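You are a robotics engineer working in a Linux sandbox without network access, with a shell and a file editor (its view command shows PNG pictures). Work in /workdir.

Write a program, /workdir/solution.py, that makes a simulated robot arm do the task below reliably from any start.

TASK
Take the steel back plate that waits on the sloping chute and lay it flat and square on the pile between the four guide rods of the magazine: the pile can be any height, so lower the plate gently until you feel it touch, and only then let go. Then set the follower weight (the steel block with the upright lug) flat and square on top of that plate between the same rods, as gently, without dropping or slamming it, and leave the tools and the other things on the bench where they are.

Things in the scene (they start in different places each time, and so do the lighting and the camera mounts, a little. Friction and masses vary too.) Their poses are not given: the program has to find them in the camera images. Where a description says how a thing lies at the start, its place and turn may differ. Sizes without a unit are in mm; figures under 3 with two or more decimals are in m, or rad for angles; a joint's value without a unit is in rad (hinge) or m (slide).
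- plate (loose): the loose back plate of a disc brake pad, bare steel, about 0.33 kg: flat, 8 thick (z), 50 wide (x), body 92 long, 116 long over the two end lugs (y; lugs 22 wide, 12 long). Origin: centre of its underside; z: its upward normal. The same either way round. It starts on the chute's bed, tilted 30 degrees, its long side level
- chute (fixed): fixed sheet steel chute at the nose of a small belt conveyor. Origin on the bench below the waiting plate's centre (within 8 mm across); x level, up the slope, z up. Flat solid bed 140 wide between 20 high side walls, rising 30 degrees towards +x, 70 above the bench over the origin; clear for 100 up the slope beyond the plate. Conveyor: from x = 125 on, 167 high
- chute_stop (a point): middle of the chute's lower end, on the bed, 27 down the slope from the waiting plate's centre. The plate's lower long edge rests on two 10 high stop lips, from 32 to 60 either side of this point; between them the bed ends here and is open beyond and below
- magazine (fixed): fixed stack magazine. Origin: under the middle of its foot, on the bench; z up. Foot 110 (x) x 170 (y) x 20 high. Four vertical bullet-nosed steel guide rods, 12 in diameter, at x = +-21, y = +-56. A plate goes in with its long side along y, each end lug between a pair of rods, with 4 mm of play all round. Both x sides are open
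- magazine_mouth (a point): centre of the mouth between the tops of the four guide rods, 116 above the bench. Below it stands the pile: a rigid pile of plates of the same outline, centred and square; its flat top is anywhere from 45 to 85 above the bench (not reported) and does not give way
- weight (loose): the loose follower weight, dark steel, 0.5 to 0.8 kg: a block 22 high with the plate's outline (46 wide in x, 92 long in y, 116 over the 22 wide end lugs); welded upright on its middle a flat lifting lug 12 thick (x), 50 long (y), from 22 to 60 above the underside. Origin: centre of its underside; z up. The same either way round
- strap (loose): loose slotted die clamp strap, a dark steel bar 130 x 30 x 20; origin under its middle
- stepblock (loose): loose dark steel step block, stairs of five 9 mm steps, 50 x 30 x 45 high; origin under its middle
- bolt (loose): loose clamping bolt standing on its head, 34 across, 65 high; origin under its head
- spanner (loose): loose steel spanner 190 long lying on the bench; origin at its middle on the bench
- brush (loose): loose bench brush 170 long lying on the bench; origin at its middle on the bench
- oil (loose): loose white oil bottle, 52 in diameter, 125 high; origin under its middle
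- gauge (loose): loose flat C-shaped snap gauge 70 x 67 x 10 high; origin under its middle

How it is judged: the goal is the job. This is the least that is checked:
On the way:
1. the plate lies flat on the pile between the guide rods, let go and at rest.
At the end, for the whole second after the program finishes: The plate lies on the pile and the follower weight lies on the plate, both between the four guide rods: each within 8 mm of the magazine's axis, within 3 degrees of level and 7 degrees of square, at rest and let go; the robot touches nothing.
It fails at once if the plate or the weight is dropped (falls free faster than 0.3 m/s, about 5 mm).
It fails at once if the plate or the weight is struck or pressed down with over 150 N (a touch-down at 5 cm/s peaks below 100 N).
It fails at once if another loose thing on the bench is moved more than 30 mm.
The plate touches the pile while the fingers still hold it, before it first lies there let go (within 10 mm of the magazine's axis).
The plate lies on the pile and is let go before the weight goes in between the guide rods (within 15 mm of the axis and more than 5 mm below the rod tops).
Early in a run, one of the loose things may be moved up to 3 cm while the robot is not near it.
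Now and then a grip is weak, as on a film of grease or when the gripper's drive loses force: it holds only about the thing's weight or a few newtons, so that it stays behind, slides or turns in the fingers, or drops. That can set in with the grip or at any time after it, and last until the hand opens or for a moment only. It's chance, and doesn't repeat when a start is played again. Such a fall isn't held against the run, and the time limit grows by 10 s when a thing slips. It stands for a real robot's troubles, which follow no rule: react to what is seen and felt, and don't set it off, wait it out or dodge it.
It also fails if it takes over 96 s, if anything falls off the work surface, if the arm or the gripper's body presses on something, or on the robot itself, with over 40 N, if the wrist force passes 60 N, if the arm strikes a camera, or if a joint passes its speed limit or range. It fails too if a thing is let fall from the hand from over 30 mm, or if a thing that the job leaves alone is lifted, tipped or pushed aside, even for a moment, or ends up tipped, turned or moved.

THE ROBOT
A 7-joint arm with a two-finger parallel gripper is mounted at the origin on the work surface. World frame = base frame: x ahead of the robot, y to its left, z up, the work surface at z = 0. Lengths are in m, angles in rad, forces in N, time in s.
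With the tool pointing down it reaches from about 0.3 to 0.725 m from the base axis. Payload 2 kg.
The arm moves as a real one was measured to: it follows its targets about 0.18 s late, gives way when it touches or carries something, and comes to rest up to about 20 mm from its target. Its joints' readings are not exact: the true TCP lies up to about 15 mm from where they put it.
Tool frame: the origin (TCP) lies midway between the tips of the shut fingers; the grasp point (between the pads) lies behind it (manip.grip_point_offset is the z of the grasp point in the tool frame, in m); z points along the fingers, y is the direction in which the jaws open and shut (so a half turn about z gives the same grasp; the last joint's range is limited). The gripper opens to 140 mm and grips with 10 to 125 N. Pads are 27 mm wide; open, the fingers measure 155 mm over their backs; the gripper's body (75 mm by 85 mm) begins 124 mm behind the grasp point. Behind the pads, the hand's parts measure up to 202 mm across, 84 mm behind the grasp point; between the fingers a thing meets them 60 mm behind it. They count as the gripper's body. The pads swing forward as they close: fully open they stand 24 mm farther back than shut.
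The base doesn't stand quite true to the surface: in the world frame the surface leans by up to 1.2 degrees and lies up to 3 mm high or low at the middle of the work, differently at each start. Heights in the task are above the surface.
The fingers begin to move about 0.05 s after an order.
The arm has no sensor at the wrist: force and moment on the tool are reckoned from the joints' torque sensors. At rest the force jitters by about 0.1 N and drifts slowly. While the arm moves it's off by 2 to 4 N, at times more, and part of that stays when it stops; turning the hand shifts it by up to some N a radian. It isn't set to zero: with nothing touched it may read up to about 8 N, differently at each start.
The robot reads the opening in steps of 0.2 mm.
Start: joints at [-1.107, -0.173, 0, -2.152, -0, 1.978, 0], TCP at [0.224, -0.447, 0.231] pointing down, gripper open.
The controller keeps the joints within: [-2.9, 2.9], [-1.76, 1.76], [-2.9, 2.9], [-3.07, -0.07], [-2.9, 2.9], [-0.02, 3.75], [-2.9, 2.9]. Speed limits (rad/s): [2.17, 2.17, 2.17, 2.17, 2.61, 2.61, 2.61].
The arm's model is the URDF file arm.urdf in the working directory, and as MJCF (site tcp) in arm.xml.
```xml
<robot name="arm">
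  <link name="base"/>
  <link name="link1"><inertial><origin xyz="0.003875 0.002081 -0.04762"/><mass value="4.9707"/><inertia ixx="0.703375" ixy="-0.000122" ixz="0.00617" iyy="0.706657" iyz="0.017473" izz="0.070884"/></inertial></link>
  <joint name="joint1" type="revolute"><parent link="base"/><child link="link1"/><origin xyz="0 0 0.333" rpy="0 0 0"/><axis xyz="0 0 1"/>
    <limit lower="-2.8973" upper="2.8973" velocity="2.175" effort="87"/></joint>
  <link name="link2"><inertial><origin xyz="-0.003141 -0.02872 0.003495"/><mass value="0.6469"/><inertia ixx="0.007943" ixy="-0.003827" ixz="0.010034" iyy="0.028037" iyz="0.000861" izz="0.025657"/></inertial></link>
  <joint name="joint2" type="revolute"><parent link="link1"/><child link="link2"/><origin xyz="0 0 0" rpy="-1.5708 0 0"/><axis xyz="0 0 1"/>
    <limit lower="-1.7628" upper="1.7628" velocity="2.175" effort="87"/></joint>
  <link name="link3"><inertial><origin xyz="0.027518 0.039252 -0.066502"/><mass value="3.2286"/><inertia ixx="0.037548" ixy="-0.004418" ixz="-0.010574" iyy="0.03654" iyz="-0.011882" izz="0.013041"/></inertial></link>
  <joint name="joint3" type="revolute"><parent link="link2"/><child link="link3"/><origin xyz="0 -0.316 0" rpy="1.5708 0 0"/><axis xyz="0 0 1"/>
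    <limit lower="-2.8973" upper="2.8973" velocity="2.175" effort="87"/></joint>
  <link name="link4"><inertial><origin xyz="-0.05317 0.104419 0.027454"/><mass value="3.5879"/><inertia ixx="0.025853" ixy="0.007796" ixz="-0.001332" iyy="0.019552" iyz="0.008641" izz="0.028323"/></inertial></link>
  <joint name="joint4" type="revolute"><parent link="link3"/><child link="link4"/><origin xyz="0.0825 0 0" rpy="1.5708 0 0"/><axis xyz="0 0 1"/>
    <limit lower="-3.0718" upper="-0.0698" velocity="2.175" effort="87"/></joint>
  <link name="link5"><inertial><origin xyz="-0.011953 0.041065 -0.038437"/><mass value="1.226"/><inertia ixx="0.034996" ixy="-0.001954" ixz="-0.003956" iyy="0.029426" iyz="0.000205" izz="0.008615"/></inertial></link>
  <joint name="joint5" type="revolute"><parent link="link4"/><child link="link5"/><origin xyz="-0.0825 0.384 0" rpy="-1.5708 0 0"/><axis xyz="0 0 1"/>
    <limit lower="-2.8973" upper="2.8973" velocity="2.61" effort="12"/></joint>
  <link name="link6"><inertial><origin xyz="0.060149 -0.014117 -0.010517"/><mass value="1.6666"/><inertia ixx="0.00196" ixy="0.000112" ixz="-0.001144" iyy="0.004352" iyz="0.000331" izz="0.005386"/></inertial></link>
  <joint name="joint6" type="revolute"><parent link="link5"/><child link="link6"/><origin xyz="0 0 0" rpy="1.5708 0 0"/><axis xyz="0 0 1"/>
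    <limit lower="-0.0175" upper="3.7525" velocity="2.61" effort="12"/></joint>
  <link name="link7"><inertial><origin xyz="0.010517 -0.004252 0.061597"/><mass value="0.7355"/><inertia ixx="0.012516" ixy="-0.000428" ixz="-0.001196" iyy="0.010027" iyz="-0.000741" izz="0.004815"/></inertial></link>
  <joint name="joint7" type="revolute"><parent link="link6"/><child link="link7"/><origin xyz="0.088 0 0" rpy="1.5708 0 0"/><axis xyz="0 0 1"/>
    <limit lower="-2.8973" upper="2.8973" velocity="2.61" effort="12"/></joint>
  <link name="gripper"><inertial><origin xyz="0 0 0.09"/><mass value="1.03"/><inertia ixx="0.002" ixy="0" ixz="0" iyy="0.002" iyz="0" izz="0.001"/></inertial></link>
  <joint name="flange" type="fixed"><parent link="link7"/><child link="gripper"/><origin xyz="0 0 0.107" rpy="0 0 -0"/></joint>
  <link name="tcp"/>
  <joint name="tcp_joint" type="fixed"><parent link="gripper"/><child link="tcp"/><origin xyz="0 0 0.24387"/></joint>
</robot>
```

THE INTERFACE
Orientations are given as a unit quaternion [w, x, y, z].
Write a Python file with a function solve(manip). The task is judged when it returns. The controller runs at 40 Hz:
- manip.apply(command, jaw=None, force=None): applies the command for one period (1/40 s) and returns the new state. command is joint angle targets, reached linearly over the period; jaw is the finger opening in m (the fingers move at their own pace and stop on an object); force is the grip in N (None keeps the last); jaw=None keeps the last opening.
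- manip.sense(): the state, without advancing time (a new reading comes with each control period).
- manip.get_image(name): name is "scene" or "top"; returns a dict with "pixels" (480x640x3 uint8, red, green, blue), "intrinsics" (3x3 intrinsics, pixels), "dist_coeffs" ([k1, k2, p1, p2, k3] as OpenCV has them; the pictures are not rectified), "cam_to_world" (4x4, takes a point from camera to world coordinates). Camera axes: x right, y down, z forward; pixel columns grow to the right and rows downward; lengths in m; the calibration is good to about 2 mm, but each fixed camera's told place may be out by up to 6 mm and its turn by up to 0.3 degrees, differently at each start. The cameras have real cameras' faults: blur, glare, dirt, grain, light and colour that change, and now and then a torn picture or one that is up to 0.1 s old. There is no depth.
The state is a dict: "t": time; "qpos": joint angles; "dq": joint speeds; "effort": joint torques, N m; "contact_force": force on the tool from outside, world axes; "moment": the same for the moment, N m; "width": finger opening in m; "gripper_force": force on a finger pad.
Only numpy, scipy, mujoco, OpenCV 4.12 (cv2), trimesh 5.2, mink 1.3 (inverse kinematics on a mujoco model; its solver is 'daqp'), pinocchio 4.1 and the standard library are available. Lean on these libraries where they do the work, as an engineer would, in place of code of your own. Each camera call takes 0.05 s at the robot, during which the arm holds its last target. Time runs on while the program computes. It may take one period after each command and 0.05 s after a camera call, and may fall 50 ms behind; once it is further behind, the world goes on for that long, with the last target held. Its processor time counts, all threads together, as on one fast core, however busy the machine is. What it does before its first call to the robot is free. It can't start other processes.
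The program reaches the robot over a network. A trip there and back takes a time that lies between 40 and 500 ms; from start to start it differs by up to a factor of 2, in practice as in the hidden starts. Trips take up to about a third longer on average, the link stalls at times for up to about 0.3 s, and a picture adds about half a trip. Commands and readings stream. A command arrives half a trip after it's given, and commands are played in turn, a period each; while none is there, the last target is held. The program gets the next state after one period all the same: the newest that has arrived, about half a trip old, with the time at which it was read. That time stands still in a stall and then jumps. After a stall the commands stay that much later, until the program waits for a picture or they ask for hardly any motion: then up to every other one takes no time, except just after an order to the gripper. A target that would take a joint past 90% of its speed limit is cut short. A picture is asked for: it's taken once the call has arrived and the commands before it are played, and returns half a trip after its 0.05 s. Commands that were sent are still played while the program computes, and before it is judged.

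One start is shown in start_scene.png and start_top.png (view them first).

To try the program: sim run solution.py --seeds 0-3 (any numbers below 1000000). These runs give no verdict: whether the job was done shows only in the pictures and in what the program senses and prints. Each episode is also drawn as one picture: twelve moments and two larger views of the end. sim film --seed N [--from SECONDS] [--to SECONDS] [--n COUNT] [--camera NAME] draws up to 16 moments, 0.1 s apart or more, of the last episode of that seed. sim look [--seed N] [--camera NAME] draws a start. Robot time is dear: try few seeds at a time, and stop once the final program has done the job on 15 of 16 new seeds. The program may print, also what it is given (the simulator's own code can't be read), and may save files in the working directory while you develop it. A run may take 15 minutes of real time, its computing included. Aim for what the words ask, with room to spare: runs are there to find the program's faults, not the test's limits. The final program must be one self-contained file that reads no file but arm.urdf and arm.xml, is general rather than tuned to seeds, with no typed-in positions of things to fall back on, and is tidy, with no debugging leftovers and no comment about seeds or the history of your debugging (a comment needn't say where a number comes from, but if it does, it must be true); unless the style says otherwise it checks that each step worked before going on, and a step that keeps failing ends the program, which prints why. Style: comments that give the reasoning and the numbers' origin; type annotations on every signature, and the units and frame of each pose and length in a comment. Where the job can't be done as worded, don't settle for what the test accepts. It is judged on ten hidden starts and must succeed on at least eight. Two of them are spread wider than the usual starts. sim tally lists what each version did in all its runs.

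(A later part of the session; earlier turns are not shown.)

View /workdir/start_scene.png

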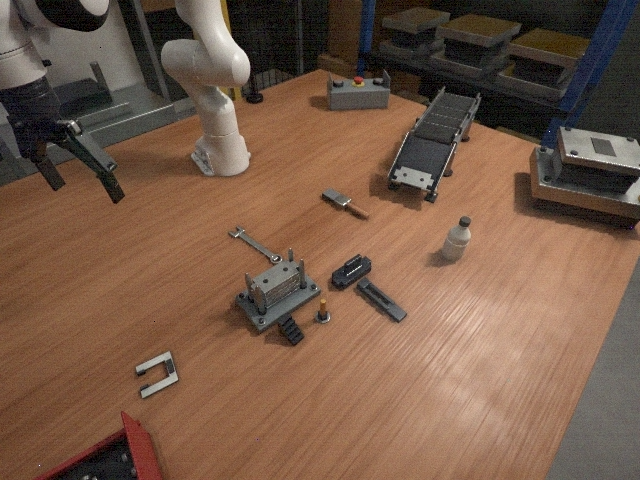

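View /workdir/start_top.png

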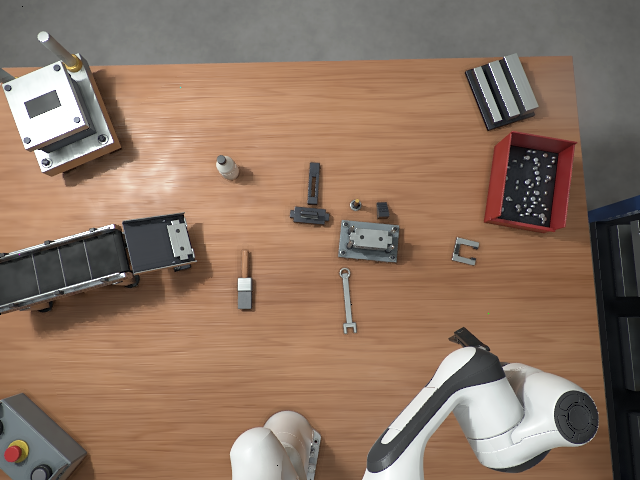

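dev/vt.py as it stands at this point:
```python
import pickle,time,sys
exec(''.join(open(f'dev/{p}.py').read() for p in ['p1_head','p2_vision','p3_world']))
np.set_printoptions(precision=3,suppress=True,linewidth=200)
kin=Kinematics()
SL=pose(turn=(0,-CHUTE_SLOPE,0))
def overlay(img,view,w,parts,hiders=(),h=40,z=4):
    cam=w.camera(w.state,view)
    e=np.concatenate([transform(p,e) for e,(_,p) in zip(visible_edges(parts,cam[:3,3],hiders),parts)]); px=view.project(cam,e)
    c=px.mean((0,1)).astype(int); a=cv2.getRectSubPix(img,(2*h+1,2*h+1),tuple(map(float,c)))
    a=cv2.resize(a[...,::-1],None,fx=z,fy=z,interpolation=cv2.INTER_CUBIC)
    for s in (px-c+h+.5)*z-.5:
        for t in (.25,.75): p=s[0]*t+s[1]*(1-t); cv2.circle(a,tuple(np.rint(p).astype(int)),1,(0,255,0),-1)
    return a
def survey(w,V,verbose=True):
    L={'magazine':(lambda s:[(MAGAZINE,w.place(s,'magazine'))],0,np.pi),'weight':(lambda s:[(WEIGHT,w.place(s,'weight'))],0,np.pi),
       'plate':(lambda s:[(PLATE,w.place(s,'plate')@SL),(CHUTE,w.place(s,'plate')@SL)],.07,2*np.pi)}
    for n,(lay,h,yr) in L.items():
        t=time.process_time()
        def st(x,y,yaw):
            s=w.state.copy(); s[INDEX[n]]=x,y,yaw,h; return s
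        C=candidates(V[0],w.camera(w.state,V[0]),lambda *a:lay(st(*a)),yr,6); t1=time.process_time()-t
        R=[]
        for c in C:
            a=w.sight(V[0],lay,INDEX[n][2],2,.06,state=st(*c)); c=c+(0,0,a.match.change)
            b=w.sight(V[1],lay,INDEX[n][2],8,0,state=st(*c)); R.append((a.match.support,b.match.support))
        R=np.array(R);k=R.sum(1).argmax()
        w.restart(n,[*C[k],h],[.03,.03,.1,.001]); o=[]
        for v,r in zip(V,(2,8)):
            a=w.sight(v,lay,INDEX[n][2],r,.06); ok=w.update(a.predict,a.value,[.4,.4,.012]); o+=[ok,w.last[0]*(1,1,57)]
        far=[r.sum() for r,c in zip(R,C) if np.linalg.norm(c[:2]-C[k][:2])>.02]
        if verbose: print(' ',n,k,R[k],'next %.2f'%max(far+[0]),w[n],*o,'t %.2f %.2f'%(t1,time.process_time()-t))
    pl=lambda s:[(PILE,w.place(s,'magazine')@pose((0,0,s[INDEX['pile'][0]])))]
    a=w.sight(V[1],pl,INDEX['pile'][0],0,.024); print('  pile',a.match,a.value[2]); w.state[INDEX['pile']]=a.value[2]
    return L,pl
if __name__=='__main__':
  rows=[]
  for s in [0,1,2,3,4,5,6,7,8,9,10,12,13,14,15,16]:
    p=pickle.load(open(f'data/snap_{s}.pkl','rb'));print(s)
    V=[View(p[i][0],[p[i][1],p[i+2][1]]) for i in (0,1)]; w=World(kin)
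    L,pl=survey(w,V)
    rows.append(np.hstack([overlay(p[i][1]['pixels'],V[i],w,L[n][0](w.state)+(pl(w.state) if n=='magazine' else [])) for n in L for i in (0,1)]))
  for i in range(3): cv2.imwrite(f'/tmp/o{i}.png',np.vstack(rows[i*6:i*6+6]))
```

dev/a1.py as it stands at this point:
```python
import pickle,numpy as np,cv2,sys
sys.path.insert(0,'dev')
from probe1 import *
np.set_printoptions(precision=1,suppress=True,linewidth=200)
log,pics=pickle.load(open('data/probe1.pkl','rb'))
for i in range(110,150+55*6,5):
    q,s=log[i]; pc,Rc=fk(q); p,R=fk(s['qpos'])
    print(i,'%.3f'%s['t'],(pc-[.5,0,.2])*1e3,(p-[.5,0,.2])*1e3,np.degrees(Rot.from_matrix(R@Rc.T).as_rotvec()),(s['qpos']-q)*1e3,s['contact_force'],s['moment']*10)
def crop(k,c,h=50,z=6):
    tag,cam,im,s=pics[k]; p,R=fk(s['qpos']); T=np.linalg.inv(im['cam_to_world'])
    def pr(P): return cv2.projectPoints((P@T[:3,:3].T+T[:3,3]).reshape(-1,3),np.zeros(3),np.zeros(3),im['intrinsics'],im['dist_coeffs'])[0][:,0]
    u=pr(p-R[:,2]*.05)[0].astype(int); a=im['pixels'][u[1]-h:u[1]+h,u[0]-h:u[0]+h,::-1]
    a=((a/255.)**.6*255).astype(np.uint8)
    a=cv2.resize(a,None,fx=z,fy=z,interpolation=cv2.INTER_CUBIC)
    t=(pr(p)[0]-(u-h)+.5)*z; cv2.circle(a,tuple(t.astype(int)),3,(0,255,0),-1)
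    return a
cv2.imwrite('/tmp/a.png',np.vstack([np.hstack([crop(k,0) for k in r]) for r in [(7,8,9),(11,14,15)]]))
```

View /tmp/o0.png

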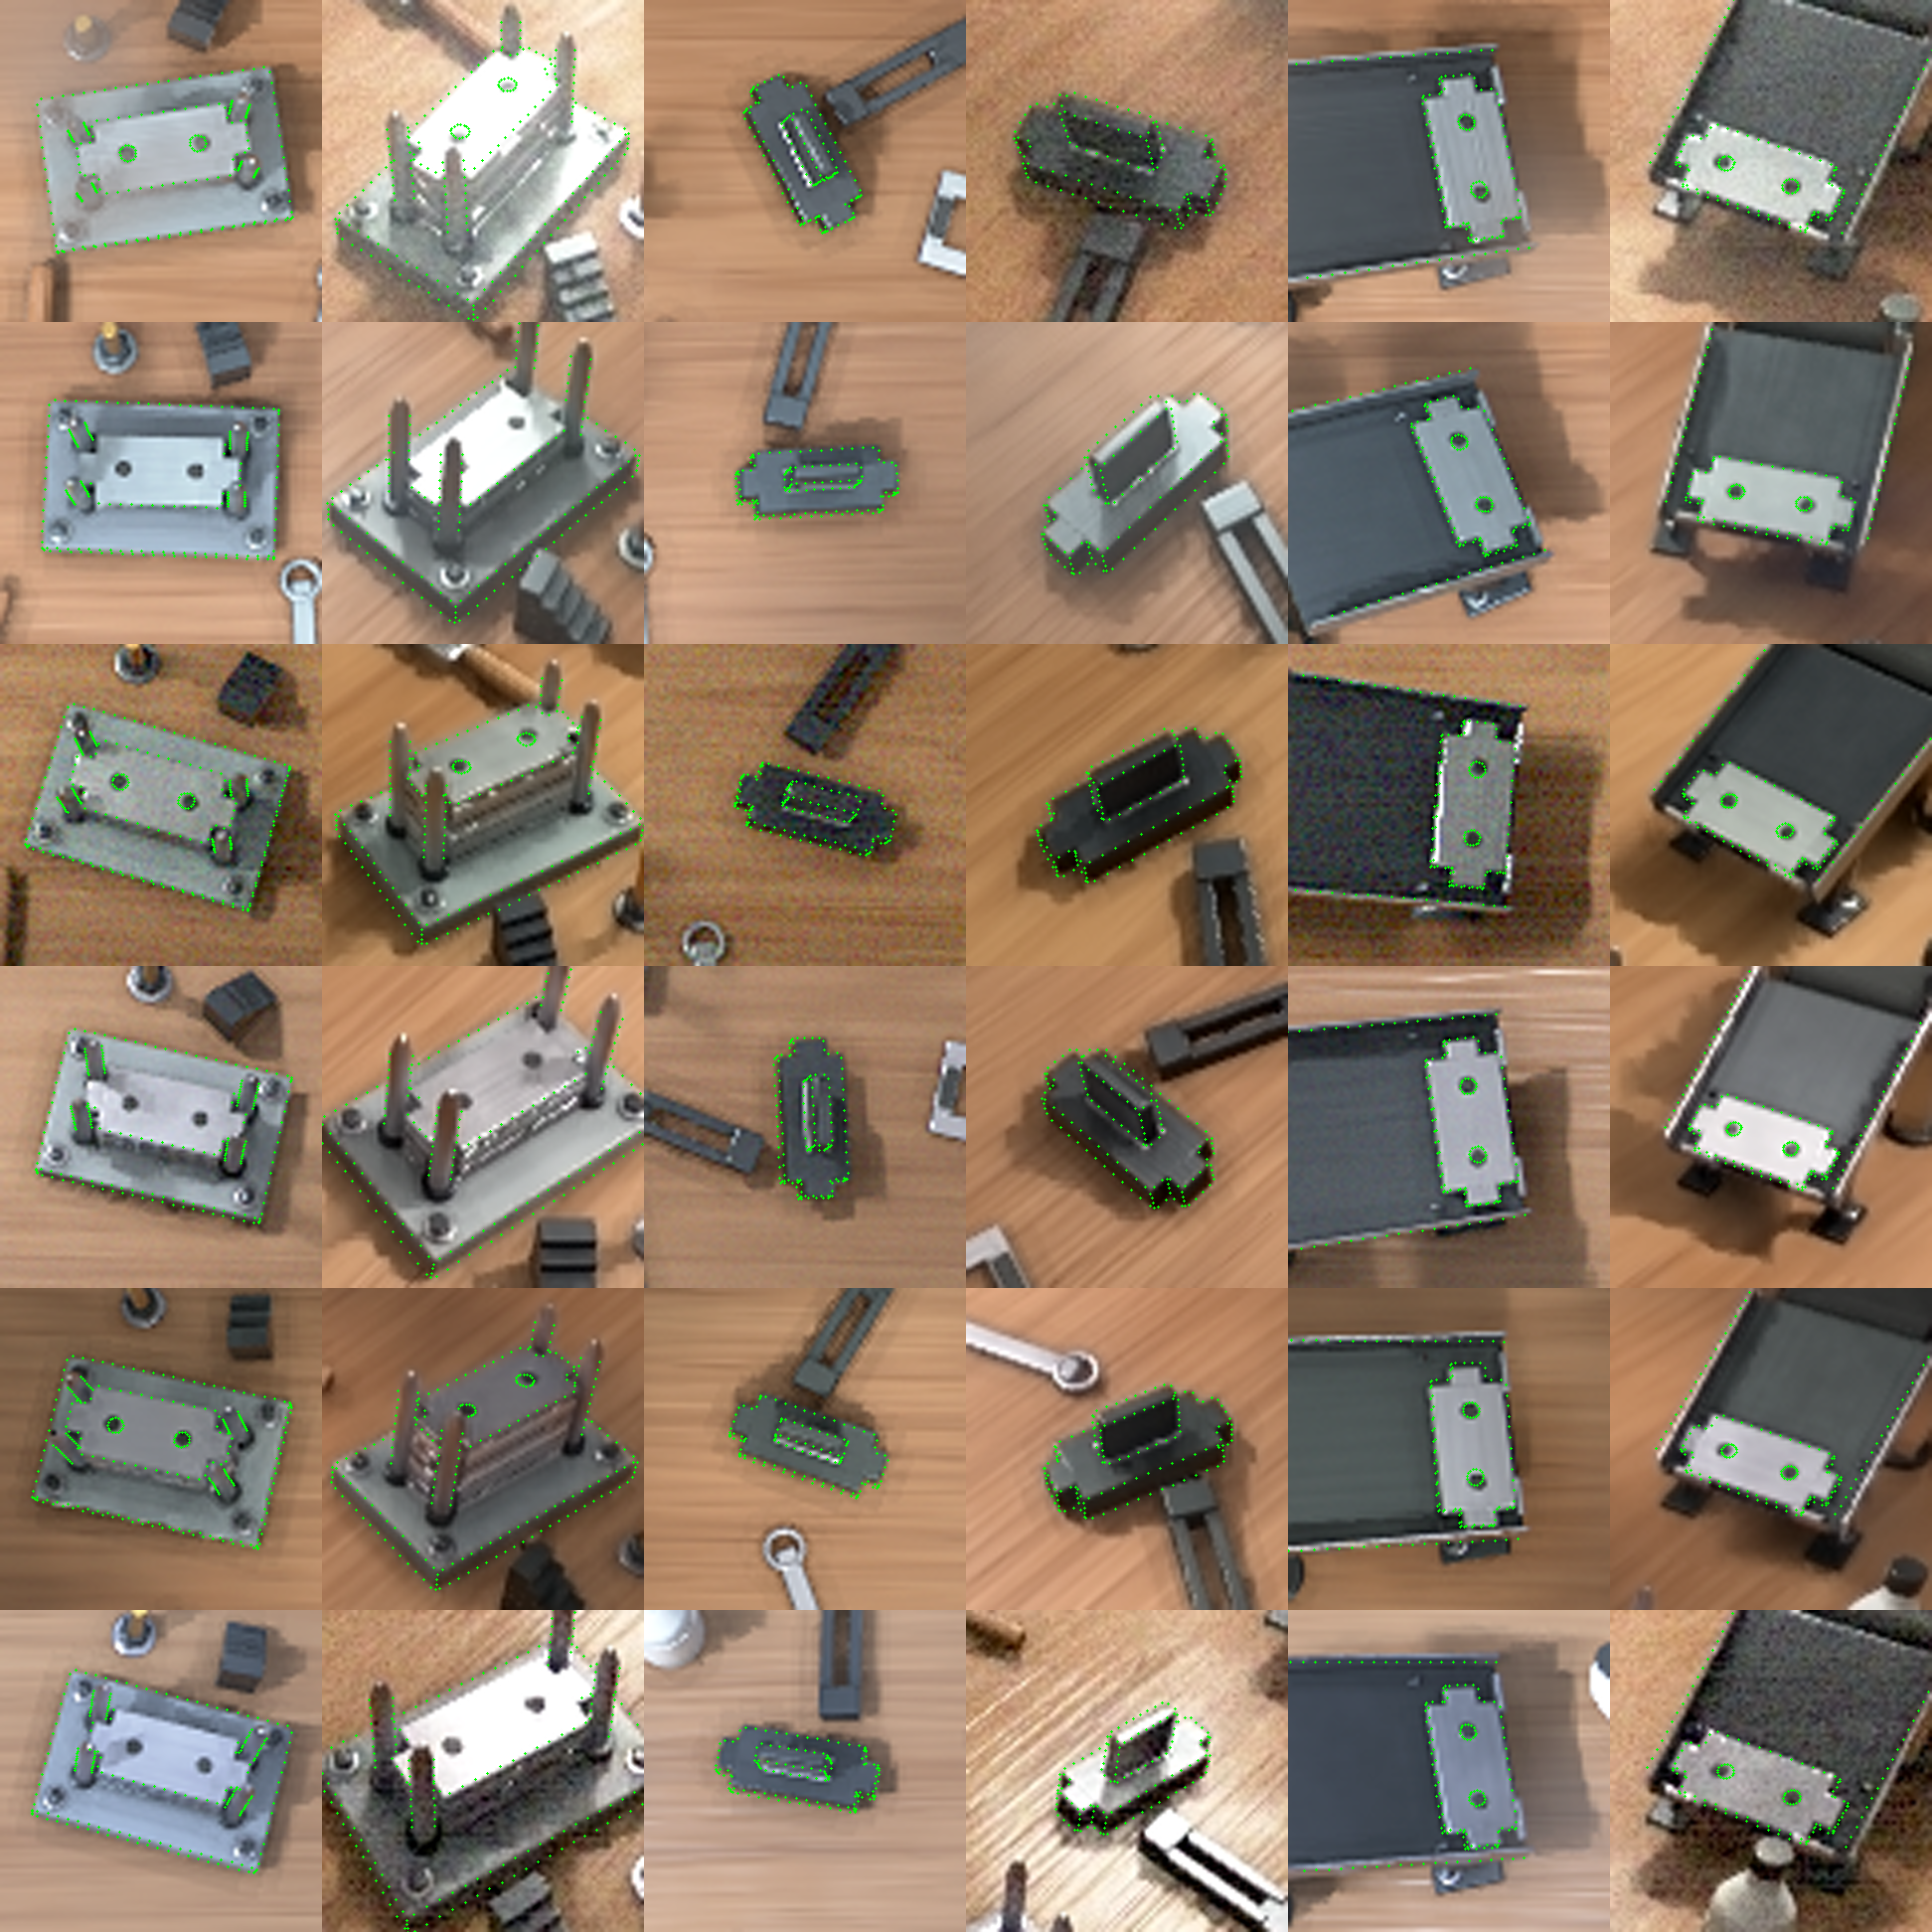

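```bash
cd /workdir; cat > dev/vt2.py <<'E'
exec(open('dev/vt.py').read().split("if __name__")[0])
T=[]
for s in [4,0,8,9,14,3]:
    p=pickle.load(open(f'data/snap_{s}.pkl','rb'))
    V=[View(p[i][0],[p[i][1],p[i+2][1]]) for i in (0,1)]; w=World(kin)
    L,pl=survey(w,V,False)
    img=((p[1][1]['pixels'].astype(float)+p[3][1]['pixels'])/2).astype('u1')
    T.append(overlay(img,V[1],w,L['magazine'][0](w.state),h=46,z=7))
    print(s,w['bench'],w['top'],w['scene'])
    n='weight';lay=L[n][0]
    def st(x,y,yaw):
        s=w.state.copy(); s[INDEX[n]]=x,y,yaw,0; return s
    for c in candidates(V[0],w.camera(w.state,V[0]),lambda *a:lay(st(*a)),np.pi,8):
        a=w.sight(V[0],lay,INDEX[n][2],2,.06,state=st(*c)); c=c+(0,0,a.match.change)
        b=w.sight(V[1],lay,INDEX[n][2],4,0,state=st(*c)); print('   ',c,'%.2f %.2f'%(a.match.support,b.match.support),[k for k in L if np.linalg.norm(w[k][:2]-c[:2])<.07])
cv2.imwrite('/tmp/a.png',np.vstack([np.hstack(T[:3]),np.hstack(T[3:])]))
E
python dev/vt2.py
```

View /tmp/a.png

```text
  pile Match(shift=array([ 0.23, -0.47]), change=0.018062243990081193, support=0.47506232104578733) 0.08306224399008119
4 [ 0.    0.01 -0.  ] [-0.001  0.     0.    -0.    -0.001 -0.001] [-0.001  0.001 -0.    -0.001  0.     0.001]
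    [ 0.554 -0.17   2.821] 0.68 0.58 ['weight']
    [0.279 0.377 0.021] 0.43 0.22 []
    [ 0.645 -0.196  1.056] 0.48 0.38 []
    [0.239 0.452 0.016] 0.36 0.20 []
    [0.113 0.254 0.012] 0.31 0.19 []
    [ 0.398 -0.197  1.928] 0.67 0.36 []
    [ 0.294  0.366 -0.034] 0.36 0.23 []
    [ 0.277  0.536 -0.025] 0.33 0.08 []
  pile Match(shift=array([0.12, 0.94]), change=0.018034384425013962, support=0.6749366730192173) 0.08303438442501396
0 [ 0.001  0.01  -0.002] [ 0.001  0.002 -0.001 -0.002  0.    -0.   ] [ 0.002  0.004  0.002 -0.003  0.001  0.001]
    [ 0.563 -0.343  2.012] 0.64 0.61 ['weight']
    [0.459 0.512 0.249] 0.48 0.09 []
    [0.588 0.237 1.786] 0.56 0.28 ['plate']
    [0.462 0.492 0.23 ] 0.48 0.07 []
    [0.47  0.461 0.231] 0.51 0.06 []
    [0.485 0.534 0.224] 0.45 0.08 []
    [0.482 0.49  0.082] 0.46 0.07 []
    [0.476 0.516 0.228] 0.48 0.05 []
  pile Match(shift=array([0.  , 0.94]), change=-0.007651913105451797, support=0.6482216596833233) 0.057348086894548206
8 [-0.001 -0.004 -0.001] [-0.001 -0.001  0.001  0.001 -0.001 -0.001] [-0.001 -0.003 -0.002  0.002 -0.     0.   ]
    [ 0.465 -0.11  -0.013] 0.76 0.50 ['weight']
    [ 0.547 -0.123  1.571] 0.52 0.32 []
    [ 0.57  -0.32   3.062] 0.62 0.29 ['magazine']
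    [ 0.547 -0.108  1.516] 0.54 0.34 []
    [0.579 0.417 2.247] 0.55 0.29 ['plate']
    [ 0.303 -0.172  1.484] 0.70 0.44 []
    [0.583 0.415 2.24 ] 0.56 0.29 ['plate']
    [0.436 0.011 1.381] 0.54 0.34 []
  pile Match(shift=array([0.35, 0.94]), change=-0.0035892540776435245, support=0.6296168369517947) 0.06141074592235648
9 [ 0.001 -0.002  0.005] [-0.     0.002  0.001 -0.002 -0.    -0.001] [ 0.001  0.002 -0.001 -0.001  0.002  0.001]
    [ 0.707 -0.078  2.795] 0.49 0.45 []
    [ 0.656 -0.172  1.006] 0.66 0.59 ['weight']
    [ 0.704 -0.093  2.85 ] 0.46 0.38 []
    [ 0.714 -0.06   2.727] 0.49 0.39 []
    [ 0.365 -0.212  1.276] 0.63 0.51 []
    [ 0.322  0.33  -0.012] 0.32 0.24 []
    [0.373 0.319 0.011] 0.31 0.16 []
    [ 0.334 -0.203  1.136] 0.69 0.52 []
  pile Match(shift=array([ 0.23, -0.58]), change=-0.002101027562338234, support=0.7903678837048529) 0.06289897243766177
14 [ 0.     0.002 -0.004] [ 0.001  0.001  0.    -0.001  0.001 -0.   ] [ 0.002  0.    -0.    -0.     0.001  0.   ]
    [ 0.539 -0.355  2.694] 0.59 0.68 ['weight']
    [ 0.61  -0.419  1.348] 0.40 0.31 []
    [0.268 0.354 0.053] 0.35 0.24 []
    [ 0.314  0.361 -0.019] 0.37 0.20 []
    [ 0.508  0.542 -0.042] 0.46 0.07 []
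    [0.36  0.383 0.042] 0.41 0.11 []
    [0.285 0.357 0.111] 0.34 0.22 []
    [ 0.508  0.557 -0.049] 0.48 0.08 []
  pile Match(shift=array([0.  , 0.82]), change=-0.0043667484917551055, support=0.5490984928720052) 0.0606332515082449
3 [-0.     0.001 -0.011] [-0.001  0.     0.001 -0.001 -0.001 -0.001] [-0.    -0.    -0.001  0.001 -0.     0.001]
    [ 0.539 -0.319  1.629] 0.60 0.54 ['weight']
    [ 0.655 -0.105  3.092] 0.41 0.22 ['magazine']
    [0.7   0.28  0.006] 0.28 0.26 []
    [0.613 0.307 0.007] 0.35 0.11 []
    [ 0.65  -0.129  3.102] 0.41 0.22 ['magazine']
    [0.495 0.599 0.19 ] 0.50 0.14 []
    [ 0.658  0.329 -0.02 ] 0.31 0.21 []
    [ 0.534 -0.219  2.762] 0.35 0.31 []
```

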